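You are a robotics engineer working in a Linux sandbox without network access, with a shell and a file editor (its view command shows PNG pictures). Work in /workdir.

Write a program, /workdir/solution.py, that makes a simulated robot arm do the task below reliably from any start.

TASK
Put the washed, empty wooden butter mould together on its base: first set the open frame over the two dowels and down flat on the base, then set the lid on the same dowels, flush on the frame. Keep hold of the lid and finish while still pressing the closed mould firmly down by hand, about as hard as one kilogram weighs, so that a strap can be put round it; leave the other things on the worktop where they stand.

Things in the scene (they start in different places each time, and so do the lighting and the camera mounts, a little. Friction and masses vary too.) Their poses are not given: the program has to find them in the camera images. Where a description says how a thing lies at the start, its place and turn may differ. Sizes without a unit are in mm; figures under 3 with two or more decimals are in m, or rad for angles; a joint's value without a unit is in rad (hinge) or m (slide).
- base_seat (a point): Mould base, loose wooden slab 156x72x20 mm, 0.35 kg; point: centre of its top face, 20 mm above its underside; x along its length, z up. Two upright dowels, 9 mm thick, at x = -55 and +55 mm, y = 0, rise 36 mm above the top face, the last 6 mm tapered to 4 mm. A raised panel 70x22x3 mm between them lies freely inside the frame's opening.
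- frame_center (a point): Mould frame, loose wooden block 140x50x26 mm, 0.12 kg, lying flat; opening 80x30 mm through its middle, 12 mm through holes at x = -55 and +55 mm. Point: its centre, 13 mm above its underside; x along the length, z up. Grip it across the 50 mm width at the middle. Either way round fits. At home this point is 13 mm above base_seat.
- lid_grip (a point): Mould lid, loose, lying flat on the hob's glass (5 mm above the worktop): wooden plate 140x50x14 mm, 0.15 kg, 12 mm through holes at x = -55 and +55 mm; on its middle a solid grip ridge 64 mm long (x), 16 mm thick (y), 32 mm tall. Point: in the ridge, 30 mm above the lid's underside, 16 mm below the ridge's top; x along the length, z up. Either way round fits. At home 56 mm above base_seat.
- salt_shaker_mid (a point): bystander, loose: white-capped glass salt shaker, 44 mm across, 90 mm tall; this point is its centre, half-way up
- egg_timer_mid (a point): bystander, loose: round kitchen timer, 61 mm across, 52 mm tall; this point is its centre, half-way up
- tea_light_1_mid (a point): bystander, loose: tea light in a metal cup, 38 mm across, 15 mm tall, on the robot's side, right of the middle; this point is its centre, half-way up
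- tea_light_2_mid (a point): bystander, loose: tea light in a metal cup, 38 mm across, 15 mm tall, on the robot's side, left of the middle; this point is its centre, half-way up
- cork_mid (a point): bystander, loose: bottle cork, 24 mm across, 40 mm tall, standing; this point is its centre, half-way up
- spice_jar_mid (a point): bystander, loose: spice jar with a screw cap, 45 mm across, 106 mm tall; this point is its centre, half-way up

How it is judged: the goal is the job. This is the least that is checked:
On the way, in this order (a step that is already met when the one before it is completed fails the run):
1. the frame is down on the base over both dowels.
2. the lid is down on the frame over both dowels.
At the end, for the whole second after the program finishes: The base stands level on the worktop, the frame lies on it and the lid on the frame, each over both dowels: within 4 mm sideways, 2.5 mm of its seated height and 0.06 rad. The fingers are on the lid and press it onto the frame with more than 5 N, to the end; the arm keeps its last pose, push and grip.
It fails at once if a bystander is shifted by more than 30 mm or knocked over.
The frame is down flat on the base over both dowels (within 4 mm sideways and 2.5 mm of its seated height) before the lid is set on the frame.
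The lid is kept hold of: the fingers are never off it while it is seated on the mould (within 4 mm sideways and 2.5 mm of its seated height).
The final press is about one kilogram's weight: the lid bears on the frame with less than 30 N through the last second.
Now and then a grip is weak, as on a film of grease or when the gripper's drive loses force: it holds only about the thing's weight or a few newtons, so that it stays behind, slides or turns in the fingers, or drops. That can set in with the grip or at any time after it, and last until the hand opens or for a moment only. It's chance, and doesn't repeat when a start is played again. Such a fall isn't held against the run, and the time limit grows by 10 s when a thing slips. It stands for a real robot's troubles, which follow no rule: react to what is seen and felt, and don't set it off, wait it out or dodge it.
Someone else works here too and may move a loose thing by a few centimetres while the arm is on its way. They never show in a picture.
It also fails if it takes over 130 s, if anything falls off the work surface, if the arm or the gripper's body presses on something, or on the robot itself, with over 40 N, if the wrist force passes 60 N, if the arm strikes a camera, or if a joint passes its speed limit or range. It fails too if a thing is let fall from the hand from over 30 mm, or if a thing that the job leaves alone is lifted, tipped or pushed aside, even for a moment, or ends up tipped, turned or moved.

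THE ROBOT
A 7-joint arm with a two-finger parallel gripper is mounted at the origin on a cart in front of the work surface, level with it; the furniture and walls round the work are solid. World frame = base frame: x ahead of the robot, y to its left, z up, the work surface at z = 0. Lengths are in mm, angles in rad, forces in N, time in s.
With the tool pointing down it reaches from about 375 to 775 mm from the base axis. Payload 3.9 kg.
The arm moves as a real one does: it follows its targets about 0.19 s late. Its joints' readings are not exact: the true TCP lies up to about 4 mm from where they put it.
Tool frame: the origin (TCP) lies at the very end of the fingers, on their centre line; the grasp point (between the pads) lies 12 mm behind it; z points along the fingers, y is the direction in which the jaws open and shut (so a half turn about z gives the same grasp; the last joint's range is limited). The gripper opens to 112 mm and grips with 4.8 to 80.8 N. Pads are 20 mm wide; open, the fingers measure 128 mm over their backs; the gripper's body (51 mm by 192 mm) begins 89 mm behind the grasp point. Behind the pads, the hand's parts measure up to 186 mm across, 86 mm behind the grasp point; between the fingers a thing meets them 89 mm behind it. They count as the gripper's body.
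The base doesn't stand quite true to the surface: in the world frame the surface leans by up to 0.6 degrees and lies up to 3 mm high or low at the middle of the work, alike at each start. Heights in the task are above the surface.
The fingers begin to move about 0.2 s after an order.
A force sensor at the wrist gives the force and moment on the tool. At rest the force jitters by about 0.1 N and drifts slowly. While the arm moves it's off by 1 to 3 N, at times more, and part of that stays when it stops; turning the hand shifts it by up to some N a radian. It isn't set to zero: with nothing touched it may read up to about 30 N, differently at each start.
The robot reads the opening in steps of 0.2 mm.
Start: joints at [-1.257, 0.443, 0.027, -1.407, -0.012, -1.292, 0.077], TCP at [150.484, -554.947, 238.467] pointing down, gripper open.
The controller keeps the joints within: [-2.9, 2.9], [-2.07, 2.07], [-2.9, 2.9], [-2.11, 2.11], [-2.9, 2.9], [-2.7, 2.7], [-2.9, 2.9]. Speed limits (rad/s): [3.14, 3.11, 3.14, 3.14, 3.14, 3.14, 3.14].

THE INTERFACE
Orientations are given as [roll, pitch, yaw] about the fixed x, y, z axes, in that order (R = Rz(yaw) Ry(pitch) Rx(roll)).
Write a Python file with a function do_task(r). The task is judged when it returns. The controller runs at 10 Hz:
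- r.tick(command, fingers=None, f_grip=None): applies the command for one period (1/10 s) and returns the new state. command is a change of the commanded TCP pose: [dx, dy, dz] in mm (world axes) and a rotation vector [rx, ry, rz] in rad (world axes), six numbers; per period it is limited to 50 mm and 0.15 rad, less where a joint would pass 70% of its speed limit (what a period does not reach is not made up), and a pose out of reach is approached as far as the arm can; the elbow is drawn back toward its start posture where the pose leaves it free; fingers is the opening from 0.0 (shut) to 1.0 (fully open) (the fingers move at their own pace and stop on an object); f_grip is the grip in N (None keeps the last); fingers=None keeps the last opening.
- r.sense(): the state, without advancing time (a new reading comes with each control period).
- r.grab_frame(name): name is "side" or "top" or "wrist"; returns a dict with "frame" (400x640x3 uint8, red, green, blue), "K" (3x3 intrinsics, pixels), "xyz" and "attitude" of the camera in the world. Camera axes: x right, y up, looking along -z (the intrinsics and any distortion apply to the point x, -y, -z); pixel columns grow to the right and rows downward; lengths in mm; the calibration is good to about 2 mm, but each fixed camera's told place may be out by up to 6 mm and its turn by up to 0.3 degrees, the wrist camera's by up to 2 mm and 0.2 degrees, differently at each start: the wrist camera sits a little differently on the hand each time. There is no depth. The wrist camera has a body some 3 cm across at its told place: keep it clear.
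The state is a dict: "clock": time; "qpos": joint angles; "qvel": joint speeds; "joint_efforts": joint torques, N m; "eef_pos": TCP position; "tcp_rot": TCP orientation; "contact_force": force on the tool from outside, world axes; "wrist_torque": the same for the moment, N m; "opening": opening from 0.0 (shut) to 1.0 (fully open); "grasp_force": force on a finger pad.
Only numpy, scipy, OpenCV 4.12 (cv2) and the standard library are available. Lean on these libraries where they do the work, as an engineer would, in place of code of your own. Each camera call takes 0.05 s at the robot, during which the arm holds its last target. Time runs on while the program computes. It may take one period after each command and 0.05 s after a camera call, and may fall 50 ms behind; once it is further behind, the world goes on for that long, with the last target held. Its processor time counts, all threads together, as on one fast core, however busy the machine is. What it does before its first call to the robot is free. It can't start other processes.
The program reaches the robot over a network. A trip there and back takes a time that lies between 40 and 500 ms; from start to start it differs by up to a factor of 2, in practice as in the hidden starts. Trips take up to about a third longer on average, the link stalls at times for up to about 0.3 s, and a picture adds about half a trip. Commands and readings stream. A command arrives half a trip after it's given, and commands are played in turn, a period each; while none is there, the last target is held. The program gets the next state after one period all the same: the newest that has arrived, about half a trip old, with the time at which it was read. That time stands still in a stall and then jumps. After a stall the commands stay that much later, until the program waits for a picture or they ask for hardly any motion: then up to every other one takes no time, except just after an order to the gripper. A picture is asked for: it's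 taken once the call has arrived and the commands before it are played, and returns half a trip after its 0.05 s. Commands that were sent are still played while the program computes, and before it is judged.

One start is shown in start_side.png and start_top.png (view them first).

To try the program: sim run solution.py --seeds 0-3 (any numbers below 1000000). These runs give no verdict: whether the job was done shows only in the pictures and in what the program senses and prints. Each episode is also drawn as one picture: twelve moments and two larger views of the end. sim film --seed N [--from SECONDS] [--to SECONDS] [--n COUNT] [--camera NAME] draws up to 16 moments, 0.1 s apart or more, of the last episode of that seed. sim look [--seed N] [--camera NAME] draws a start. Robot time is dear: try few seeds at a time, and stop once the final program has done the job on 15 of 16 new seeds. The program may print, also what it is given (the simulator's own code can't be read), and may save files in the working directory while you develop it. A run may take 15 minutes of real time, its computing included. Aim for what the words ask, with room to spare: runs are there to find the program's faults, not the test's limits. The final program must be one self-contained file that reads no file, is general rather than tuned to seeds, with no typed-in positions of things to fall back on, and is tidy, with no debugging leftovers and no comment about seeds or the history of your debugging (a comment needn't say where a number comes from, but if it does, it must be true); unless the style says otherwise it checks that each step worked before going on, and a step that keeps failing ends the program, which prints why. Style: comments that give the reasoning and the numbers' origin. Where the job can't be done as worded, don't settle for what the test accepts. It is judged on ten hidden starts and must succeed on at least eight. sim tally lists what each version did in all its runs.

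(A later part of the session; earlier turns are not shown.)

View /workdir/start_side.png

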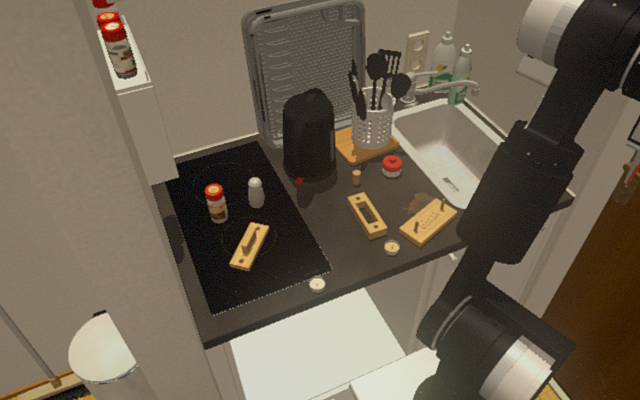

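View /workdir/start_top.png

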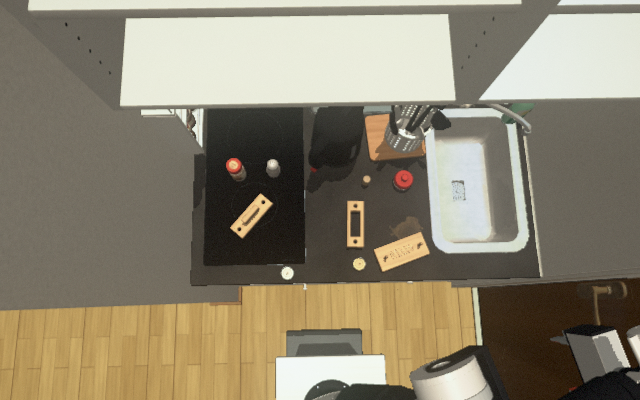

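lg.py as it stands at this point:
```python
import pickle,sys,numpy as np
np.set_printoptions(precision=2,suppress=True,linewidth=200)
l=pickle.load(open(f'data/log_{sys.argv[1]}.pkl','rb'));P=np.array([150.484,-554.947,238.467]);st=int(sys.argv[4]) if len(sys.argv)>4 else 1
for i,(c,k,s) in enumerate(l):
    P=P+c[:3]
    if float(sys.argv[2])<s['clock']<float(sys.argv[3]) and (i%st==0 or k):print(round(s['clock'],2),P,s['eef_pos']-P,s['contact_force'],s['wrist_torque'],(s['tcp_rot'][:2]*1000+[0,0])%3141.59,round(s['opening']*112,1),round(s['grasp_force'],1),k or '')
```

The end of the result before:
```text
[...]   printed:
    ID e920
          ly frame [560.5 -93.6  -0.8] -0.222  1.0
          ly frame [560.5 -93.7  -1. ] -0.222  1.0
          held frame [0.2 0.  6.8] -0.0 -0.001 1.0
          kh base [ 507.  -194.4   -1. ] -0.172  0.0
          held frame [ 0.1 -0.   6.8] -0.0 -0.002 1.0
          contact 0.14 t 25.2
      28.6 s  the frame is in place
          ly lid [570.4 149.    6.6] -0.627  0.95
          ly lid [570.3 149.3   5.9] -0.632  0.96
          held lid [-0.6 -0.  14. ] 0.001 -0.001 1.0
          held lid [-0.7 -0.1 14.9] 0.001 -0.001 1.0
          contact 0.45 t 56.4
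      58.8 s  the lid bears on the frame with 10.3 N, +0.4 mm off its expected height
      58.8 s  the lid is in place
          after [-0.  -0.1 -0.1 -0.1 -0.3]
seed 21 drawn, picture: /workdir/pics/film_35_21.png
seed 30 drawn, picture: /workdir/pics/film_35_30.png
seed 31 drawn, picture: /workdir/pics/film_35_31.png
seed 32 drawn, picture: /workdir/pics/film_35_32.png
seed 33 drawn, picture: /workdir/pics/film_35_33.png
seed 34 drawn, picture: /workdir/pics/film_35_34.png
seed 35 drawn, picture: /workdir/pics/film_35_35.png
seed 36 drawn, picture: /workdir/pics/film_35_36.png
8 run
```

```bash
cd /workdir; python3 lg.py ebe1 58 79 3 | cut -c1-110; echo; python3 lg.py df31 60 68 3| cut -c1-110; echo;  python3 lg.py 0caa 54.5 72 4| cut -c1-110
```

```text
58.05 [ 452.34 -108.28   60.31] [ 0.01 -0.    0.33] [0.63 0.19 5.31] [ 0.02  0.05 -0.01] [0.02 0.43] 15.9 25.0
58.35 [ 452.34 -108.28   60.16] [-0.02  0.    0.33] [0.65 0.16 5.09] [ 0.02  0.04 -0.  ] [3141.56    0.39] 15.
58.65 [ 452.34 -108.28   60.01] [-0.   -0.    0.33] [0.65 0.07 5.14] [0.03 0.04 0.  ] [0.01 0.42] 15.9 25.0 
58.94 [ 452.34 -108.28   59.86] [ 0.03 -0.02  0.37] [0.39 0.3  5.92] [ 0.06  0.06 -0.  ] [0.07 0.46] 15.9 25.0
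59.24 [ 452.34 -108.28   59.71] [ 0.04 -0.02  0.41] [0.13 0.01 6.93] [0.1  0.06 0.01] [0.1  0.44] 15.9 25.0 
59.55 [ 452.06 -108.26   59.61] [ 0.33 -0.08  0.4 ] [-0.22  0.17  9.25] [0.13 0.09 0.02] [0.14 0.44] 15.9 25.0
59.84 [ 452.06 -108.29   59.53] [ 0.32 -0.07  0.46] [-0.97  0.67 13.26] [0.19 0.23 0.02] [0.11 0.4 ] 15.9 25.0
60.15 [ 452.04 -108.24   60.06] [ 0.3  -0.11 -0.1 ] [-1.27  1.21 18.66] [0.3  0.23 0.02] [0.12 0.3 ] 15.9 25.1
60.45 [ 452.04 -108.24   60.06] [ 0.33 -0.08 -0.11] [-1.49  1.   20.1 ] [0.26 0.28 0.01] [0.18 0.11] 15.9 25.2
60.75 [ 452.04 -108.24   60.06] [ 0.33 -0.09 -0.11] [-1.88  0.96 20.99] [ 0.28  0.36 -0.01] [   0.2  3141.51] 
61.05 [ 452.04 -108.24   60.06] [ 0.31 -0.08 -0.12] [-2.45  0.85 22.05] [ 0.27  0.5  -0.02] [   0.17 3141.27] 
61.34 [ 452.04 -108.24   60.06] [ 0.35 -0.1  -0.11] [-4.    3.16 27.24] [ 0.71  0.79 -0.01] [   0.06 3141.48] 
61.64 [ 452.04 -108.24   60.06] [ 0.34 -0.08 -0.12] [-4.56  3.38 29.41] [ 0.76  0.95 -0.01] [3141.55 3141.54] 
61.95 [ 452.04 -108.24   60.06] [ 0.36 -0.08 -0.13] [-5.2   3.39 31.67] [0.77 1.11 0.02] [3141.49    0.02] 15.
62.25 [ 452.04 -108.24   60.06] [ 0.36 -0.13 -0.13] [-5.69  3.56 33.73] [0.8  1.24 0.01] [3141.44    0.09] 15.
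62.55 [ 452.04 -108.24   60.06] [ 0.33 -0.12 -0.14] [-6.64  4.24 35.47] [0.96 1.45 0.  ] [3141.37 3141.38] 15.
62.85 [ 452.04 -108.24   60.06] [ 0.35 -0.11 -0.15] [-7.44  4.02 36.24] [ 0.93  1.58 -0.01] [3141.39 3141.24] 
63.15 [ 452.04 -108.24   60.06] [ 0.34 -0.13 -0.14] [-7.81  3.8  36.81] [ 0.9   1.69 -0.01] [3141.41 3141.05] 
63.44 [ 452.04 -108.24   60.06] [ 0.43 -0.19 -0.16] [-6.14  4.13 36.77] [ 0.96  1.31 -0.01] [3141.5  3141.11] 
63.75 [ 452.04 -108.24   60.06] [ 0.47 -0.16 -0.15] [-7.27  4.7  40.32] [1.1  1.53 0.03] [3141.44 3141.27] 15.
64.04 [ 452.04 -108.24   60.06] [ 0.46 -0.15 -0.16] [-7.65  4.84 41.99] [1.12 1.65 0.02] [3141.35 3141.31] 15.
64.35 [ 452.04 -108.24   60.06] [ 0.46 -0.17 -0.16] [-8.25  5.01 43.68] [1.15 1.77 0.03] [3141.3 3141.4] 15.9 
64.65 [ 452.04 -108.24   60.06] [ 0.5  -0.17 -0.15] [-8.85  5.33 45.47] [1.18 1.89 0.05] [3141.3  3141.49] 15.
64.95 [ 452.04 -108.24   60.06] [ 0.49 -0.2  -0.16] [-9.62  5.59 46.58] [1.32 2.06 0.02] [3141.3  3141.13] 15.
65.25 [ 452.04 -108.24   60.56] [ 0.46 -0.17 -0.66] [-9.01  5.12 46.02] [ 1.21  1.96 -0.01] [3141.22 3140.95] 
65.55 [ 452.04 -108.24   62.06] [ 0.48 -0.18 -2.16] [-9.51  5.01 46.44] [ 1.17  2.06 -0.02] [3141.26 3140.85] 
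65.85 [ 452.04 -108.24   63.56] [ 0.47 -0.18 -3.66] [-8.81  4.75 45.71] [ 1.1   1.9  -0.01] [3141.22 3140.64] 
66.15 [ 452.04 -108.24   65.06] [ 0.42 -0.17 -5.14] [-4.69  3.49 40.23] [ 0.83  0.93 -0.01] [3141.04 3140.27] 
66.44 [ 452.04 -108.24   66.56] [ 0.42 -0.18 -6.6 ] [-1.09  2.04 22.65] [0.51 0.12 0.01] [3141.   3140.48] 15.
66.75 [ 452.04 -108.24   68.06] [-0.41  0.05 -7.74] [1.21 0.19 6.57] [ 0.1  -0.18 -0.02] [3138.99 3139.93] 15.
67.05 [ 452.04 -108.24   68.06] [-1.71  0.29 -3.45] [ 0.58 -0.15  4.92] [ 0.02  0.04 -0.  ] [3138.61 3140.33] 
67.35 [ 452.04 -108.24   68.06] [-0.76  0.15 -0.77] [ 0.12 -0.21  5.1 ] [ 0.01  0.04 -0.01] [3140.72 3141.45] 
67.65 [ 452.04 -108.24   67.73] [-0.17  0.01  0.25] [ 0.58 -0.26  4.89] [ 0.04  0.05 -0.  ] [0.02 0.15] 15.9 2
67.95 [ 452.04 -108.24   66.15] [-0.07  0.06  1.9 ] [ 0.82 -0.06  4.94] [0.02 0.04 0.  ] [0.15 0.27] 15.9 25.0
68.25 [ 452.04 -108.24   63.93] [-0.15 -0.43  4.14] [0.7  0.02 4.88] [0.03 0.04 0.  ] [0.21 0.28] 15.9 25.0 
68.55 [ 452.04 -108.24   62.03] [0.07 0.12 5.97] [0.72 0.1  5.09] [0.04 0.07 0.  ] [0.   0.79] 15.9 25.0 
68.85 [ 452.04 -108.24   61.3 ] [ 2.7  -0.19  6.06] [ 1.35 -0.08  5.28] [0.03 0.05 0.  ] [6.33 3.45] 15.9 25.0
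69.15 [ 452.04 -108.24   61.3 ] [ 0.48 -0.38  1.59] [0.8  0.55 4.98] [ 0.04  0.04 -0.01] [1.37 0.52] 15.9 25.0
69.45 [ 452.04 -108.24   61.3 ] [ 0.06 -0.21  0.19] [0.82 0.41 5.32] [ 0.04  0.04 -0.01] [   0.48 3141.57] 15.
69.75 [ 452.04 -108.24   61.22] [ 0.02 -0.13  0.12] [0.85 0.46 4.98] [0.03 0.04 0.  ] [0.39 0.  ] 15.9 25.0 
70.04 [ 452.04 -108.24   61.1 ] [-0.   -0.13  0.22] [0.89 0.45 4.99] [0.04 0.05 0.  ] [0.34 0.05] 15.9 25.0 
70.35 [ 452.04 -108.24   60.98] [-0.   -0.11  0.3 ] [0.89 0.34 4.91] [ 0.02  0.04 -0.  ] [0.36 0.16] 15.9 25.0
70.64 [ 452.04 -108.24   60.86] [ 0.01 -0.09  0.36] [0.77 0.37 4.94] [ 0.03  0.05 -0.01] [0.42 0.26] 15.9 25.0
70.95 [ 452.04 -108.24   60.74] [ 0.06 -0.08  0.43] [0.78 0.23 4.95] [0.03 0.05 0.  ] [0.57 0.4 ] 15.9 25.0 
71.25 [ 452.04 -108.24   60.62] [-0.13 -0.02 -0.02] [0.87 0.02 5.02] [ 0.04  0.05 -0.  ] [3141.16 3141.51] 15.
71.55 [ 452.04 -108.24   60.5 ] [ 0.13 -0.06  0.1 ] [1.04 0.11 5.07] [ 0.02  0.03 -0.01] [0.25 0.27] 15.9 25.0
71.85 [ 452.04 -108.24   60.38] [-0.35  0.04 -0.04] [1.31 0.29 5.12] [ 0.03  0.05 -0.01] [3141.13    0.03] 15.
72.15 [ 452.04 -108.24   60.26] [-0.34  0.08  0.07] [1.27 0.14 5.09] [ 0.04  0.04 -0.01] [3141.1    0.1] 15.9 
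72.45 [ 452.04 -108.24   60.14] [-0.02  0.01  0.17] [1.07 0.15 5.07] [ 0.03  0.05 -0.  ] [0.29 0.49] 15.9 25.0
72.74 [ 452.04 -108.24   60.02] [0.01 0.03 0.3 ] [1.03 0.2  4.99] [ 0.03  0.05 -0.  ] [0.3  0.56] 15.9 25.0 
73.05 [ 452.04 -108.24   59.9 ] [0.03 0.06 0.41] [1.   0.2  5.06] [ 0.03  0.04 -0.01] [0.26 0.64] 15.9 25.0 
73.35 [ 452.04 -108.24   59.78] [0.32 0.02 0.51] [1.07 0.16 5.07] [ 0.03  0.04 -0.  ] [0.99 1.01] 15.9 25.0 
73.65 [ 452.04 -108.24   59.66] [0.34 0.06 0.62] [0.87 0.04 5.49] [ 0.03  0.05 -0.  ] [0.99 1.09] 15.9 25.0 
73.95 [ 451.99 -108.12   59.67] [ 0.31 -0.11  0.34] [ 0.24  0.45 11.41] [ 0.2  -0.05 -0.  ] [0.54 0.79] 15.9 2
74.25 [ 451.97 -108.12   59.6 ] [ 0.33 -0.1   0.38] [-0.61  0.72 12.56] [ 0.25  0.17 -0.02] [0.56 0.82] 15.9 2
74.55 [ 451.94 -108.15   60.04] [ 0.38 -0.07 -0.08] [-0.56  1.47 18.09] [ 0.42  0.13 -0.01] [0.71 0.87] 15.9 2
74.85 [ 451.94 -108.15   60.04] [ 0.35 -0.08 -0.08] [-0.48  1.51 18.13] [ 0.42  0.13 -0.02] [0.64 0.84] 15.9 2
75.14 [ 451.94 -108.15   60.04] [ 0.37 -0.06 -0.09] [-0.65  1.54 18.  ] [0.43 0.13 0.01] [0.69 0.87] 15.9 25.2
75.45 [ 451.94 -108.15   60.04] [ 0.36 -0.09 -0.06] [-0.55  1.69 18.03] [0.42 0.13 0.01] [0.7  0.88] 15.9 25.2
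75.75 [ 451.94 -108.15   60.04] [ 0.35 -0.07 -0.08] [-0.61  1.41 18.12] [0.42 0.14 0.02] [0.65 0.84] 15.9 25.2
76.04 [ 451.94 -108.15   60.04] [ 0.35 -0.05 -0.08] [-1.48 -0.97 19.05] [-0.17  0.34  0.01] [0.62 0.83] 15.9 2
76.34 [ 451.94 -108.15   60.04] [ 0.36 -0.06 -0.09] [-1.93  1.14 21.87] [0.31 0.46 0.02] [0.52 0.98] 15.9 25.3
76.65 [ 451.94 -108.15   60.04] [ 0.33 -0.05 -0.09] [-2.36  1.56 23.23] [0.37 0.54 0.04] [0.44 1.01] 15.9 25.4
76.94 [ 451.94 -108.15   60.04] [ 0.36 -0.06 -0.09] [-2.37  1.55 23.77] [0.38 0.57 0.04] [0.46 1.09] 15.9 25.4
77.25 [ 451.94 -108.15   60.04] [ 0.34 -0.05 -0.1 ] [-2.68  1.56 24.35] [0.39 0.6  0.04] [0.39 1.06] 15.9 25.4
77.55 [ 451.94 -108.15   60.04] [ 0.35 -0.09 -0.1 ] [-2.76  1.71 24.96] [0.4  0.65 0.06] [0.4  1.08] 15.9 25.4
77.85 [ 451.94 -108.15   60.04] [ 0.36 -0.08 -0.09] [-3.03  1.81 25.54] [0.4  0.69 0.05] [0.39 1.11] 15.9 25.4

60.23 [522.19   3.7   65.22] [-0.18 -0.02  0.15] [-3.5   0.36 -2.64] [ 0.03  0.15 -0.03] [3141.57 3141.18] 15.
60.53 [522.19   3.7   65.07] [ 0.13 -0.02  0.3 ] [-3.48  0.38 -2.12] [ 0.03  0.23 -0.03] [3141.54 3140.41] 15.
60.83 [522.19   3.7   64.92] [ 0.15 -0.02  0.35] [-3.18  0.44 -0.44] [ 0.07  0.22 -0.04] [3141.52 3140.15] 15.
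61.12 [522.31   3.67  64.61] [-0.01  0.02  0.61] [-3.05  0.48  0.2 ] [ 0.05  0.21 -0.03] [3141.54 3140.24] 15.
61.43 [522.25   3.66  64.52] [-0.02 -0.01  0.65] [-2.95  0.64  0.75] [ 0.05  0.23 -0.03] [3141.48 3140.38] 15.
61.73 [522.24   3.66  64.35] [0.03 0.   0.71] [-3.8   0.82  3.31] [ 0.05  0.57 -0.02] [3141.57 3140.  ] 15.9 2
62.03 [522.26   3.65  64.28] [0.03 0.04 0.76] [-4.28  0.67  5.22] [ 0.07  0.66 -0.01] [   0.07 3139.98] 15.9 2
62.33 [522.29   3.63  64.26] [-0.02  0.05  0.78] [-4.85  0.96  8.01] [ 0.1  0.8 -0. ] [   0.11 3139.96] 15.9 2
62.63 [522.25   3.67  64.94] [0.   0.01 0.09] [-4.82  0.92  8.73] [0.1  0.77 0.01] [   0.12 3139.99] 15.9 25.0
62.92 [522.25   3.67  64.94] [0.02 0.02 0.09] [-4.82  0.85  8.52] [0.11 0.77 0.02] [   0.13 3139.95] 15.9 25.0
63.23 [522.25   3.67  64.94] [ 0.01 -0.01  0.1 ] [-4.93  1.86  8.66] [0.31 0.8  0.01] [   0.05 3139.98] 15.9 2
63.52 [522.25   3.67  64.94] [ 0.05 -0.07  0.11] [-4.08  1.69  7.4 ] [ 0.3   0.64 -0.01] [3141.46 3139.89] 15.
63.83 [522.25   3.67  64.94] [ 0.06 -0.06  0.1 ] [-5.11  0.31  8.46] [ 0.04  0.87 -0.05] [3141.15 3140.  ] 15.
64.13 [522.25   3.67  64.94] [ 0.07 -0.05  0.11] [-5.18  0.36  8.54] [ 0.04  0.88 -0.04] [3141.2  3139.99] 15.
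64.43 [522.25   3.67  64.94] [ 0.05 -0.06  0.1 ] [-5.13  0.38  8.39] [ 0.03  0.88 -0.03] [3141.15 3140.02] 15.
64.73 [522.25   3.67  64.94] [ 0.06 -0.06  0.13] [-5.18  0.32  8.52] [ 0.03  0.87 -0.03] [3141.16 3139.97] 15.
65.03 [522.25   3.67  64.94] [ 0.06 -0.05  0.11] [-5.2   0.5   8.41] [ 0.03  0.88 -0.03] [3141.18 3140.02] 15.
65.33 [522.25   3.67  64.94] [ 0.1  -0.05  0.13] [-5.25  0.36  8.31] [ 0.04  0.88 -0.04] [3141.14 3139.93] 15.
65.63 [522.25   3.67  64.94] [ 0.06 -0.04  0.1 ] [-5.28  0.45  8.54] [ 0.04  0.88 -0.03] [3141.18 3140.02] 15.
65.92 [522.25   3.67  64.94] [ 0.07 -0.04  0.11] [-5.18  0.45  8.45] [ 0.03  0.88 -0.03] [3141.18 3140.  ] 15.
66.23 [522.25   3.67  64.94] [ 0.05 -0.04  0.08] [-6.3   0.44 11.46] [ 0.05  1.11 -0.02] [3141.36 3140.11] 15.
66.53 [522.25   3.67  64.94] [ 0.07 -0.04  0.1 ] [-7.13  1.49 13.79] [ 0.24  1.32 -0.02] [3141.54 3140.11] 15.
66.83 [522.25   3.67  64.94] [ 0.05 -0.07  0.08] [-7.34  1.47 14.12] [ 0.24  1.34 -0.01] [3141.54 3140.17] 15.

54.76 [ 428.24 -195.53   60.19] [-0.   -0.    0.23] [ 1.85 -5.28  6.5 ] [ 0.05 -0.27 -0.2 ] [   0.07 3140.98] 
55.16 [ 428.24 -195.53   59.99] [-0.02 -0.03  0.28] [ 1.56 -5.33  7.32] [ 0.09 -0.26 -0.19] [   0.05 3140.97] 
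55.55 [ 428.22 -195.65   59.57] [0.02 0.05 0.56] [ 1.27 -5.56  9.2 ] [ 0.17 -0.22 -0.17] [   0.1  3140.91] 15.
55.95 [ 428.22 -195.67   59.39] [0.06 0.04 0.65] [ 0.25 -4.79 14.1 ] [ 0.37 -0.1  -0.18] [   0.23 3140.94] 15.
56.36 [ 428.26 -195.66   59.91] [-0.    0.02  0.09] [-0.69 -3.79 18.99] [ 0.59  0.09 -0.17] [   0.1  3141.05] 
56.75 [ 428.26 -195.66   59.91] [0.04 0.   0.07] [-1.13 -3.43 21.83] [ 0.69  0.15 -0.17] [   0.08 3141.07] 15.
57.16 [ 428.26 -195.66   59.91] [ 0.04 -0.03  0.04] [-1.54 -2.83 24.06] [ 0.76  0.21 -0.18] [3141.54 3141.05] 
57.56 [ 428.26 -195.66   59.91] [ 0.13 -0.08  0.06] [-1.53 -2.68 26.01] [ 0.82  0.23 -0.18] [   0.   3140.94] 
57.96 [ 428.26 -195.66   59.91] [ 0.13 -0.07  0.04] [-2.8  -1.96 29.68] [ 1.02  0.51 -0.18] [3141.47 3140.99] 
58.35 [ 428.26 -195.66   59.91] [ 0.19 -0.12  0.03] [-2.82 -2.   30.94] [ 1.01  0.47 -0.19] [3141.48 3140.95] 
58.75 [ 428.26 -195.66   59.91] [ 0.24 -0.18  0.03] [-2.48 -2.01 32.09] [ 1.    0.41 -0.19] [3141.47 3140.86] 
59.15 [ 428.26 -195.66   59.91] [ 0.24 -0.16  0.01] [-3.51 -1.01 35.59] [ 1.2   0.67 -0.19] [3141.34 3140.91] 
59.55 [ 428.26 -195.66   59.91] [ 0.26 -0.15  0.01] [-4.71 -0.15 38.8 ] [ 1.37  0.9  -0.18] [3141.28 3140.93] 
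59.96 [ 428.26 -195.66   59.91] [ 0.27 -0.22 -0.01] [-4.51 -0.36 38.93] [ 1.32  0.83 -0.2 ] [3141.21 3140.88] 
60.36 [ 428.26 -195.66   59.91] [ 0.34 -0.19 -0.01] [-5.16  0.28 41.68] [ 1.48  1.04 -0.2 ] [3141.2  3140.91] 
60.75 [ 428.26 -195.66   59.91] [ 0.4  -0.27 -0.01] [-3.8  -0.84 41.25] [ 1.28  0.74 -0.2 ] [3141.25 3140.75] 
61.16 [ 428.26 -195.66   59.91] [ 0.39 -0.29 -0.03] [-4.94  0.1  43.98] [ 1.47  0.95 -0.2 ] [3141.17 3140.75] 
61.55 [ 428.26 -195.66   61.41] [ 0.4  -0.29 -1.53] [-5.79  0.86 46.54] [ 1.6   1.12 -0.2 ] [3141.06 3140.8 ] 
61.96 [ 428.26 -195.66   63.41] [ 0.39 -0.29 -3.51] [-4.33 -0.14 44.82] [ 1.44  0.75 -0.2 ] [3140.85 3140.65] 
62.35 [ 428.26 -195.66   65.41] [ 0.37 -0.27 -5.49] [ 0.38 -3.64 28.79] [ 0.6  -0.27 -0.21] [3140.54 3140.42] 
62.75 [ 428.26 -195.66   67.41] [-0.5   0.25 -7.26] [ 1.95 -5.84  8.75] [ 0.14 -0.45 -0.24] [3138.11 3141.35] 
63.16 [ 428.26 -195.66   67.41] [-1.8   0.45 -1.76] [ 1.63 -5.52  6.72] [ 0.05 -0.25 -0.2 ] [3138.64    0.36] 
63.56 [ 428.26 -195.66   67.31] [-0.22 -0.04 -0.02] [ 2.13 -5.41  6.49] [ 0.06 -0.27 -0.22] [3141.59 3141.15] 
63.95 [ 428.26 -195.66   65.37] [0.03 0.09 1.99] [ 2.01 -5.32  6.83] [ 0.07 -0.28 -0.2 ] [   0.02 3140.86] 15.
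64.36 [ 428.26 -195.66   62.46] [-0.07 -0.19  4.9 ] [ 2.   -5.52  6.32] [ 0.05 -0.26 -0.19] [   0.08 3140.98] 
64.75 [ 428.26 -195.66   61.09] [ 1.83 -0.8   4.4 ] [ 1.27 -5.48  7.17] [ 0.09 -0.09 -0.19] [   4.64 3139.19] 
65.15 [ 428.26 -195.66   61.09] [ 0.2  -0.32  0.36] [ 1.76 -5.4   6.6 ] [ 0.05 -0.28 -0.21] [   0.39 3140.19] 
65.56 [ 428.26 -195.66   61.05] [-0.03 -0.25  0.1 ] [ 1.59 -5.24  6.57] [ 0.06 -0.28 -0.21] [   0.03 3140.39] 
65.95 [ 428.26 -195.66   60.89] [-0.06 -0.2   0.21] [ 1.69 -5.46  6.63] [ 0.06 -0.27 -0.21] [3141.57 3140.54] 
66.35 [ 428.26 -195.66   60.73] [0.04 0.03 0.27] [ 1.58 -5.55  6.59] [ 0.05 -0.27 -0.22] [   0.41 3141.13] 15.
66.76 [ 428.26 -195.66   60.57] [0.1  0.07 0.38] [ 1.62 -5.68  6.71] [ 0.07 -0.29 -0.21] [   0.67 3141.15] 15.
67.16 [ 428.26 -195.66   60.41] [-0.1   0.14 -0.  ] [ 1.55 -5.74  6.64] [ 0.06 -0.27 -0.21] [3141.27 3141.54] 
67.56 [ 428.26 -195.66   60.25] [-0.21  0.19 -0.04] [ 1.77 -5.65  6.97] [ 0.09 -0.3  -0.23] [3141.47 3141.5 ] 
67.96 [ 428.26 -195.66   60.09] [-0.18  0.18  0.12] [ 1.84 -5.74  7.09] [ 0.06 -0.28 -0.21] [3141.54 3141.57] 
68.36 [ 428.26 -195.66   59.93] [0.09 0.13 0.26] [ 1.79 -5.42  7.27] [ 0.11 -0.23 -0.2 ] [   0.65 3141.39] 15.
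68.76 [ 428.26 -195.66   59.77] [0.11 0.13 0.41] [ 1.84 -5.71  7.42] [ 0.09 -0.24 -0.2 ] [   0.7  3141.48] 15.
69.15 [ 428.26 -195.66   59.61] [0.39 0.05 0.42] [ 1.87 -6.12  9.73] [ 0.09 -0.34 -0.23] [   1.27 3141.27] 15.
69.56 [ 428.6  -195.68   59.33] [0.01 0.03 0.65] [ 1.62 -4.17 14.82] [ 0.53 -0.41 -0.21] [   1.04 3141.16] 15.
69.96 [ 428.63 -195.71   59.87] [0.04 0.02 0.13] [ 0.65 -4.05 15.67] [ 0.53 -0.17 -0.2 ] [   1.24 3141.07] 15.
70.36 [ 428.63 -195.71   59.87] [0.03 0.01 0.13] [ 0.78 -4.07 15.68] [ 0.53 -0.16 -0.2 ] [   1.21 3141.06] 15.
70.76 [ 428.63 -195.71   59.87] [0.03 0.04 0.12] [ 0.76 -4.19 15.83] [ 0.52 -0.17 -0.21] [   1.21 3141.08] 15.
71.16 [ 428.63 -195.71   59.87] [0.04 0.02 0.07] [-0.31 -3.54 19.64] [ 0.64  0.02 -0.2 ] [   1.06 3141.19] 15.
71.55 [ 428.63 -195.71   59.87] [0.08 0.02 0.1 ] [-0.38 -3.7  20.47] [ 0.66  0.07 -0.21] [   1.17 3141.2 ] 15.
71.95 [ 428.63 -195.71   59.87] [ 0.06 -0.01  0.09] [-0.72 -3.34 21.2 ] [ 0.69  0.12 -0.2 ] [   1.14 3141.22]
```

```bash
cd /workdir; cat > lj.py <<'E'
import pickle,sys,numpy as np
np.set_printoptions(precision=2,suppress=True,linewidth=220)
l=[s for c,k,s in pickle.load(open(f'data/log_{sys.argv[1]}.pkl','rb')) if float(sys.argv[2])<s['clock']<float(sys.argv[3])]
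n=int(sys.argv[4]);print(l[0]['qpos'])
for i in range(0,len(l)-n,n):
    g=l[i:i+n];m=lambda k:np.mean([s[k] for s in g],0)
    print(round(g[0]['clock'],1),'dq',(m('qpos')-l[0]['qpos'])*1e3,'tau',m('joint_efforts'),'F',m('contact_force').round(1))
E
python3 lj.py 0caa 50 64 4; echo; python3 lj.py ebe1 57 66 5; echo;python3 lj.py ebe1 72 79 4; echo; python3 lj.py 1970 56 72 8; echo; python3 lj.py e920 53 62 5
```

```text
[-0.26  0.47 -0.11 -1.9   0.07 -0.77  1.17]
50.1 dq [-0.59  0.55  0.82 -0.56 -0.38  1.14  0.29] tau [ -9.69 -14.65   3.46   3.85  -2.44   1.33   0.51] F [ 1.7 -5.8  6.5]
50.5 dq [-2.16  2.05  2.86 -1.97 -1.29  4.18  1.1 ] tau [ -9.67 -14.7    3.46   3.83  -2.45   1.32   0.49] F [ 1.8 -5.6  6.5]
50.9 dq [-3.64  3.62  4.77 -3.38 -2.11  7.22  1.83] tau [ -9.67 -14.74   3.46   3.81  -2.44   1.32   0.49] F [ 1.8 -5.6  6.6]
51.2 dq [-4.98  5.14  6.49 -4.69 -2.81 10.13  2.49] tau [ -9.67 -14.86   3.46   3.77  -2.44   1.31   0.5 ] F [ 1.8 -5.6  6.4]
51.6 dq [-6.13  5.72  8.01 -5.48 -3.62 11.66  3.22] tau [ -9.66 -14.86   3.47   3.78  -2.45   1.32   0.49] F [ 1.8 -5.5  6.5]
52.0 dq [-7.15  5.77  9.36 -5.96 -4.46 12.25  4.  ] tau [ -9.68 -14.83   3.47   3.77  -2.44   1.31   0.5 ] F [ 1.8 -5.5  6.6]
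52.5 dq [-8.14  5.79 10.64 -6.43 -5.27 12.83  4.72] tau [ -9.67 -14.83   3.5    3.76  -2.46   1.32   0.49] F [ 1.9 -5.5  6.6]
52.9 dq [-9.06  5.84 11.85 -6.87 -6.03 13.4   5.43] tau [ -9.68 -14.86   3.49   3.74  -2.46   1.31   0.5 ] F [ 1.9 -5.4  6.5]
53.2 dq [-9.92  5.93 13.   -7.29 -6.76 13.98  6.07] tau [ -9.67 -14.85   3.48   3.75  -2.44   1.32   0.5 ] F [ 1.9 -5.4  6.4]
53.7 dq [-10.75   5.98  14.08  -7.7   -7.41  14.53   6.67] tau [ -9.67 -14.85   3.5    3.77  -2.47   1.31   0.5 ] F [ 1.8 -5.4  6.4]
54.0 dq [-11.51   6.08  15.11  -8.11  -8.05  15.08   7.24] tau [ -9.66 -14.86   3.51   3.73  -2.44   1.32   0.5 ] F [ 1.8 -5.3  6.5]
54.5 dq [-12.24   6.2   16.08  -8.51  -8.65  15.65   7.78] tau [ -9.68 -14.86   3.51   3.73  -2.43   1.32   0.5 ] F [ 1.9 -5.3  6.4]
54.9 dq [-12.96   6.3   16.99  -8.87  -9.22  16.14   8.3 ] tau [ -9.66 -14.71   3.55   3.66  -2.42   1.34   0.49] F [ 1.7 -5.2  6.9]
55.2 dq [-13.63   6.33  17.78  -9.14  -9.77  16.58   8.73] tau [ -9.57 -14.09   3.71   3.43  -2.4    1.43   0.54] F [ 1.4 -5.5  8.4]
55.6 dq [-14.28   6.37  18.57  -9.41 -10.26  17.     9.16] tau [ -9.5  -12.66   3.99   2.99  -2.35   1.64   0.54] F [ 0.8 -5.3 11.5]
56.1 dq [-14.94   6.33  19.31  -9.56 -10.59  17.1    9.48] tau [ -9.78 -10.72   4.13   2.37  -2.38   2.05   0.55] F [-0.3 -4.2 17.3]
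56.5 dq [-15.47   6.29  19.93  -9.58 -10.98  17.03   9.83] tau [ -9.96 -12.08   4.25   2.32  -2.38   1.99   0.56] F [-1.1 -3.4 21.1]
56.9 dq [-15.92   6.27  20.53  -9.58 -11.45  16.98  10.33] tau [-10.08 -14.17   4.32   2.53  -2.39   1.67   0.54] F [-1.5 -3.1 23.4]
57.2 dq [-16.37   6.26  21.13  -9.55 -11.94  16.99  10.78] tau [-10.14 -14.69   4.42   2.3   -2.38   1.68   0.52] F [-1.7 -2.7 25.4]
57.6 dq [-16.78   6.24  21.69  -9.55 -12.37  16.9   11.17] tau [-10.26 -15.17   4.52   2.05  -2.38   1.69   0.54] F [-2.3 -2.3 28.3]
58.0 dq [-17.23   6.21  22.23  -9.52 -12.8   16.93  11.56] tau [-10.29 -15.63   4.58   1.82  -2.36   1.71   0.53] F [-2.3 -2.3 29.8]
58.5 dq [-17.58   6.19  22.71  -9.5  -13.18  16.83  11.89] tau [-10.43 -16.08   4.67   1.58  -2.36   1.72   0.51] F [-3.  -1.6 32.6]
58.9 dq [-17.96   6.18  23.23  -9.48 -13.59  16.83  12.24] tau [-10.5  -16.49   4.76   1.37  -2.37   1.74   0.51] F [-3.2 -1.3 34.5]
59.2 dq [-18.3    6.14  23.67  -9.48 -13.9   16.71  12.57] tau [-10.67 -16.87   4.88   1.13  -2.36   1.76   0.53] F [-4.3 -0.5 37.6]
59.7 dq [-18.69   6.16  24.13  -9.48 -14.34  16.75  12.91] tau [-10.61 -17.24   4.88   0.96  -2.33   1.78   0.53] F [-4.  -0.7 37.7]
60.0 dq [-18.97   6.14  24.56  -9.45 -14.61  16.66  13.19] tau [-10.78 -17.61   5.01   0.76  -2.37   1.79   0.52] F [-4.9  0.  40.6]
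60.5 dq [-19.28   6.11  24.93  -9.45 -14.94  16.62  13.47] tau [-10.84 -17.94   5.08   0.58  -2.33   1.79   0.52] F [-5.2  0.3 42.6]
60.9 dq [-19.6    6.1   25.37  -9.41 -15.35  16.69  13.77] tau [-10.82 -18.27   5.09   0.42  -2.29   1.83   0.52] F [-4.6 -0.1 42.9]
61.3 dq [-19.85   6.08  25.71  -9.41 -15.6   16.6   14.02] tau [-10.94 -18.59   5.18   0.23  -2.32   1.82   0.52] F [-5.4  0.6 45.6]
61.7 dq [-20.03   6.08  26.04  -9.4  -15.94  16.47  14.34] tau [-11.03 -23.02   5.15   0.97  -2.31   1.29   0.52] F [-5.4  0.7 46.4]
62.0 dq [-20.05   6.05  26.39  -9.37 -16.68  16.2   14.95] tau [-11.04 -33.04   4.69   3.35  -2.27  -0.27   0.51] F [-1.4 -1.9 36.6]
62.5 dq [-20.09   5.69  26.81  -9.51 -17.4   15.29  15.66] tau [-11.08 -43.04   4.05   6.09  -2.27  -1.73   0.49] F [ 2.4 -5.6 16.6]
62.9 dq [-20.73  -1.96  27.22  -9.54 -17.74   4.69  16.12] tau [-10.01 -46.61   3.36  13.19  -2.62  -1.38   0.54] F [ 1.8 -5.7  6.4]
63.3 dq [-21.09  -7.71  27.22  -6.65 -18.44   0.07  16.61] tau [ -9.26 -46.11   3.53  15.31  -2.55  -1.34   0.51] F [ 2.1 -5.6  6.5]

[-0.07  0.47 -0.1  -1.92  0.07 -0.75  1.95]
57.0 dq [-0.28  0.07  0.38 -0.16 -0.24  0.28  0.2 ] tau [ -9.62 -14.75   3.47   3.85  -2.46   1.32   0.5 ] F [ 0.8 -0.1  5.1]
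57.5 dq [-1.    0.29  1.34 -0.6  -0.8   0.96  0.69] tau [ -9.62 -14.76   3.48   3.85  -2.47   1.32   0.51] F [0.8 0.  5.2]
58.0 dq [-1.67  0.5   2.2  -0.99 -1.3   1.63  1.16] tau [ -9.63 -14.76   3.51   3.84  -2.45   1.31   0.5 ] F [0.6 0.2 5.2]
58.5 dq [-2.32  0.72  3.05 -1.37 -1.78  2.29  1.59] tau [ -9.63 -14.67   3.51   3.81  -2.44   1.34   0.51] F [0.5 0.2 5.4]
59.0 dq [-2.96  0.85  3.79 -1.67 -2.25  2.87  1.97] tau [ -9.56 -13.95   3.7    3.55  -2.41   1.42   0.51] F [0.2 0.1 7.1]
59.5 dq [-3.52  0.92  4.48 -1.91 -2.72  3.22  2.37] tau [ -9.57 -12.37   4.02   2.91  -2.34   1.68   0.52] F [-0.7  0.5 11.8]
60.0 dq [-3.69  0.84  4.91 -2.13 -3.25  3.35  2.75] tau [-10.23 -12.98   4.31   1.43  -2.23   2.08   0.5 ] F [-1.3  1.1 19.1]
60.5 dq [-3.7   0.83  5.24 -2.18 -3.94  3.32  3.25] tau [-11.06 -15.17   4.62   1.4   -2.16   1.9    0.48] F [-1.9  1.  21.2]
61.0 dq [-4.06  0.79  5.8  -2.18 -4.45  3.19  3.67] tau [-10.82 -16.81   4.57   1.4   -2.15   1.67   0.5 ] F [-3.4  2.1 25. ]
61.5 dq [-4.69  0.75  6.35 -2.16 -4.48  3.05  3.81] tau [-10.4  -17.26   4.64   1.16  -2.39   1.67   0.57] F [-4.8  3.4 30.1]
62.0 dq [-5.1   0.71  6.74 -2.14 -4.58  2.97  4.08] tau [-10.48 -17.68   4.83   0.95  -2.52   1.69   0.58] F [-5.9  3.7 33.8]
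62.5 dq [-5.21  0.71  7.17 -2.17 -5.31  2.85  4.48] tau [-11.3  -18.1    5.03   0.72  -2.31   1.72   0.58] F [-7.2  4.1 36. ]
63.0 dq [-5.32  0.71  7.5  -2.16 -5.85  2.83  4.88] tau [-11.79 -18.49   5.26   0.53  -2.21   1.73   0.55] F [-7.6  3.8 36.9]
63.5 dq [-6.07  0.67  8.21 -2.1  -6.05  2.87  5.11] tau [-10.86 -18.89   4.95   0.33  -2.3    1.75   0.56] F [-7.2  4.8 40.2]
64.0 dq [-6.42  0.65  8.54 -2.09 -6.07  2.77  5.27] tau [-10.88 -19.23   5.19   0.15  -2.47   1.75   0.62] F [-8.1  5.  43.2]
64.5 dq [-6.68  0.63  8.92 -2.07 -6.41  2.69  5.64] tau [-11.15 -19.58   5.26  -0.04  -2.46   1.77   0.58] F [-9.1  5.5 45.9]
65.0 dq [-6.71  0.61  9.24 -2.09 -7.05  2.57  5.97] tau [-11.91 -19.92   5.44  -0.21  -2.25   1.82   0.57] F [-9.2  5.3 46.2]

[-0.08  0.47 -0.09 -1.93  0.06 -0.75  1.96]
72.0 dq [-0.05  0.01  0.07 -0.04 -0.01  0.02  0.  ] tau [ -9.62 -18.26   3.59   4.57   0.31   1.47   0.02] F [1.1 0.2 5.1]
72.5 dq [-0.23  0.    0.28 -0.04 -0.04  0.87  0.02] tau [ -9.62 -17.86   3.57   4.98   0.18   1.29   0.25] F [1.1 0.1 5.1]
72.8 dq [-0.39  0.    0.5  -0.02 -0.05  0.86  0.14] tau [ -9.64 -16.24   3.57   4.89  -0.04   1.4    0.52] F [1.1 0.2 5. ]
73.2 dq [-0.54  0.02  0.69 -0.04 -0.02  1.55  0.6 ] tau [ -9.61 -13.41   3.58   4.34  -0.34   1.37   0.52] F [1.  0.1 5.1]
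73.7 dq [-0.68  0.51  0.83  0.03 -0.05  1.78  0.7 ] tau [ -9.67 -12.79   3.77   3.27  -0.68   1.4    0.52] F [0.5 0.3 9.6]
74.0 dq [-0.71  0.69  0.79  0.02 -0.03  1.87  0.72] tau [-10.19 -11.53   4.42   1.97  -1.04   1.62   0.52] F [-0.2  0.7 12.9]
74.4 dq [-0.7   0.64  0.83 -0.12 -0.04  2.1   0.73] tau [-10.35 -12.43   4.7    1.08  -0.94   1.85   0.58] F [-0.5  1.5 18. ]
74.8 dq [-0.68  0.63  0.81 -0.14 -0.03  2.09  0.91] tau [-10.52 -13.87   4.82   1.03  -0.99   1.76   0.54] F [-0.5  1.5 18.1]
75.2 dq [-0.7   0.62  0.8  -0.15 -0.04  2.09  1.  ] tau [-10.7  -15.11   4.94   1.21  -1.07   1.55   0.57] F [-0.6  1.6 18. ]
75.7 dq [-0.69  0.63  0.81 -0.14 -0.03  2.09  1.02] tau [-10.94 -15.24   5.18   1.15  -1.12   1.54   0.62] F [-0.6  1.5 18. ]
76.0 dq [-0.89  0.61  1.03 -0.15 -0.09  2.03  1.03] tau [-10.38 -15.34   4.9    1.09  -1.19   1.55   0.61] F [-1.5  0.2 19.9]
76.5 dq [-1.3   0.57  1.38 -0.12 -0.08  1.95  1.22] tau [ -9.91 -15.43   4.57   1.04  -1.24   1.56   0.57] F [-2.2  1.5 23.2]
76.8 dq [-1.41  0.58  1.47 -0.12 -0.06  1.94  1.3 ] tau [ -9.93 -15.51   4.62   0.99  -1.27   1.55   0.56] F [-2.4  1.6 24. ]
77.2 dq [-1.49  0.57  1.55 -0.13 -0.08  1.91  1.28] tau [ -9.93 -15.62   4.69   0.94  -1.33   1.55   0.59] F [-2.7  1.6 24.7]

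[-0.03  0.67  0.03 -1.51 -0.02 -0.95 -0.13]
56.1 dq [ 0.15  0.75 -0.22 -0.38  0.16  1.17 -0.11] tau [  9.74 -24.5   -8.22   5.55   1.35   1.32  -0.5 ] F [ -1.8  -7.4 -13.8]
56.9 dq [ 0.25  1.91 -0.53 -0.95  0.87  2.9  -0.32] tau [ 10.74 -24.51  -8.74   5.54   0.9    1.33  -0.51] F [ -2.   -7.4 -13.8]
57.7 dq [ 1.    2.98 -1.34 -1.49  0.87  4.5  -0.47] tau [  9.09 -24.51  -7.     5.52   0.64   1.32  -0.51] F [ -1.8  -7.4 -13.7]
58.5 dq [ 1.15  4.03 -1.33 -2.03  0.87  6.11 -0.59] tau [  6.13 -24.55  -6.09   5.52   0.68   1.32  -0.5 ] F [ -2.   -7.5 -13.7]
59.3 dq [ 1.15  4.75 -1.36 -2.28  0.86  7.27 -0.68] tau [  4.36 -22.62  -6.34   4.62   0.95   1.59  -0.51] F [ -3.2  -7.  -10.1]
60.1 dq [ 1.17  4.84 -1.36 -2.25  0.86  7.32 -0.74] tau [  4.53 -19.95  -6.71   3.76   1.06   2.15  -0.52] F [-4.4 -6.3 -4.9]
60.9 dq [ 1.16  4.84 -1.36 -2.25  0.87  7.31 -0.76] tau [  4.86 -19.39  -6.86   3.8    1.07   2.21  -0.54] F [-4.5 -6.3 -4.8]
61.7 dq [ 1.17  4.83 -1.37 -2.25  0.87  7.31 -0.76] tau [  4.98 -19.09  -7.03   3.79   1.11   2.26  -0.56] F [-4.4 -6.2 -4.7]
62.5 dq [ 1.15  4.85 -1.37 -2.24  0.87  7.3  -0.77] tau [  5.12 -19.05  -7.16   3.8    1.15   2.26  -0.58] F [-4.5 -6.2 -4.8]
63.3 dq [ 1.16  4.84 -1.36 -2.25  0.86  7.31 -0.76] tau [  5.17 -18.99  -7.25   3.84   1.17   2.26  -0.6 ] F [-4.5 -6.3 -4.8]
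64.1 dq [ 1.16  4.84 -1.36 -2.25  0.87  7.31 -0.77] tau [  5.26 -18.96  -7.3    3.86   1.18   2.26  -0.6 ] F [-4.5 -6.2 -4.8]
64.9 dq [ 1.16  4.83 -1.37 -2.24  0.87  7.32 -0.79] tau [  5.29 -18.94  -7.37   3.86   1.2    2.26  -0.61] F [-4.5 -6.2 -4.8]
65.7 dq [ 1.15  4.84 -1.37 -2.24  0.86  7.31 -0.76] tau [  5.3  -18.95  -7.4    3.88   1.21   2.26  -0.62] F [-4.5 -6.2 -4.8]
66.5 dq [ 1.16  4.85 -1.35 -2.24  0.86  7.32 -0.77] tau [  5.34 -18.9   -7.44   3.89   1.22   2.26  -0.62] F [-4.5 -6.2 -4.8]
67.3 dq [ 1.16  4.84 -1.37 -2.24  0.86  7.32 -0.76] tau [  5.38 -18.9   -7.45   3.9    1.22   2.27  -0.62] F [-4.4 -6.1 -4.7]
68.1 dq [ 1.17  4.85 -1.36 -2.24  0.85  7.31 -0.77] tau [  5.39 -18.92  -7.48   3.9    1.22   2.26  -0.63] F [-4.4 -6.2 -4.8]
68.9 dq [ 1.15  4.84 -1.36 -2.24  0.87  7.31 -0.77] tau [  5.41 -18.89  -7.49   3.89   1.22   2.24  -0.62] F [-4.4 -6.1 -4.8]
69.7 dq [ 1.16  4.84 -1.37 -2.23  0.87  7.3  -0.77] tau [  5.38 -18.89  -7.48   3.91   1.24   2.25  -0.63] F [-4.5 -6.2 -4.7]
70.5 dq [ 1.16  4.85 -1.37 -2.25  0.87  7.31 -0.77] tau [  5.4  -18.88  -7.5    3.92   1.24   2.25  -0.62] F [-4.5 -6.2 -4.7]

[-0.28  0.58 -0.02 -1.7   0.01 -0.86 -0.13]
53.0 dq [ 0.13  0.18 -0.1  -0.04 -0.    0.23 -0.06] tau [  9.65 -20.73  -8.38   5.     1.24   1.32  -0.51] F [-5.1  0.7 -3.9]
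53.5 dq [ 0.35  0.6  -0.39 -0.14  0.17  0.76 -0.26] tau [  9.68 -20.73  -8.41   4.97   1.48   1.31  -0.51] F [-5.1  0.6 -4. ]
54.0 dq [ 0.38  1.   -0.49 -0.17  0.86  1.29 -0.43] tau [ 10.27 -20.74  -8.81   4.65   1.01   1.32  -0.5 ] F [-5.4  0.7 -4.1]
54.5 dq [ 0.47  1.4  -0.99 -0.36  0.86  1.85 -0.57] tau [ 11.   -20.73  -8.76   4.39   0.8    1.29  -0.5 ] F [-5.4  0.6 -4.1]
55.0 dq [ 1.36  1.77 -1.47 -0.96  0.87  2.24 -0.67] tau [  8.78 -20.74  -7.37   5.78   0.74   1.42  -0.5 ] F [-5.2  0.5 -4. ]
55.5 dq [ 1.39  2.15 -1.46 -0.96  0.86  2.95 -0.77] tau [  6.48 -20.68  -6.36   6.66   0.85   1.36  -0.49] F [-5.2  0.5 -3.8]
56.0 dq [ 1.37  2.42 -1.48 -0.94  0.86  3.45 -0.88] tau [  4.48 -19.91  -5.79   6.91   1.06   1.42  -0.51] F [-5.6  0.5 -2.3]
56.5 dq [ 1.4   2.58 -1.49 -0.88  0.84  3.72 -0.89] tau [  3.06 -17.7   -5.57   6.52   1.38   1.57  -0.54] F [-6.4  1.1  2.2]
57.0 dq [ 1.39  2.63 -1.49 -0.85  0.86  3.69 -0.89] tau [  3.23 -15.92  -5.78   6.01   1.38   1.99  -0.57] F [-6.7  1.7  5.8]
57.5 dq [ 1.38  2.62 -1.49 -0.84  0.87  3.65 -0.88] tau [  3.36 -17.38  -5.95   6.51   1.4    1.74  -0.58] F [-6.8  1.7  6.5]
58.0 dq [ 1.39  2.63 -1.49 -0.83  0.85  3.66 -0.88] tau [  3.48 -18.24  -6.08   6.82   1.44   1.51  -0.59] F [-6.9  1.8  6.4]
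58.5 dq [ 1.39  2.63 -1.49 -0.84  0.85  3.68 -0.91] tau [  3.58 -18.19  -6.18   6.85   1.46   1.51  -0.6 ] F [-6.9  1.8  6.4]
59.0 dq [ 1.4   2.62 -1.49 -0.84  0.85  3.68 -0.89] tau [  3.64 -18.18  -6.24   6.87   1.49   1.51  -0.6 ] F [-7.   1.7  6.4]
59.5 dq [ 1.39  2.63 -1.48 -0.84  0.85  3.66 -1.  ] tau [  3.71 -18.15  -6.32   6.89   1.51   1.5   -0.58] F [-6.9  1.8  6.4]
60.0 dq [ 1.4   2.62 -1.49 -0.85  0.85  3.65 -1.18] tau [  3.77 -18.11  -6.38   6.9    1.52   1.5   -0.52] F [-6.9  1.7  6.3]
```

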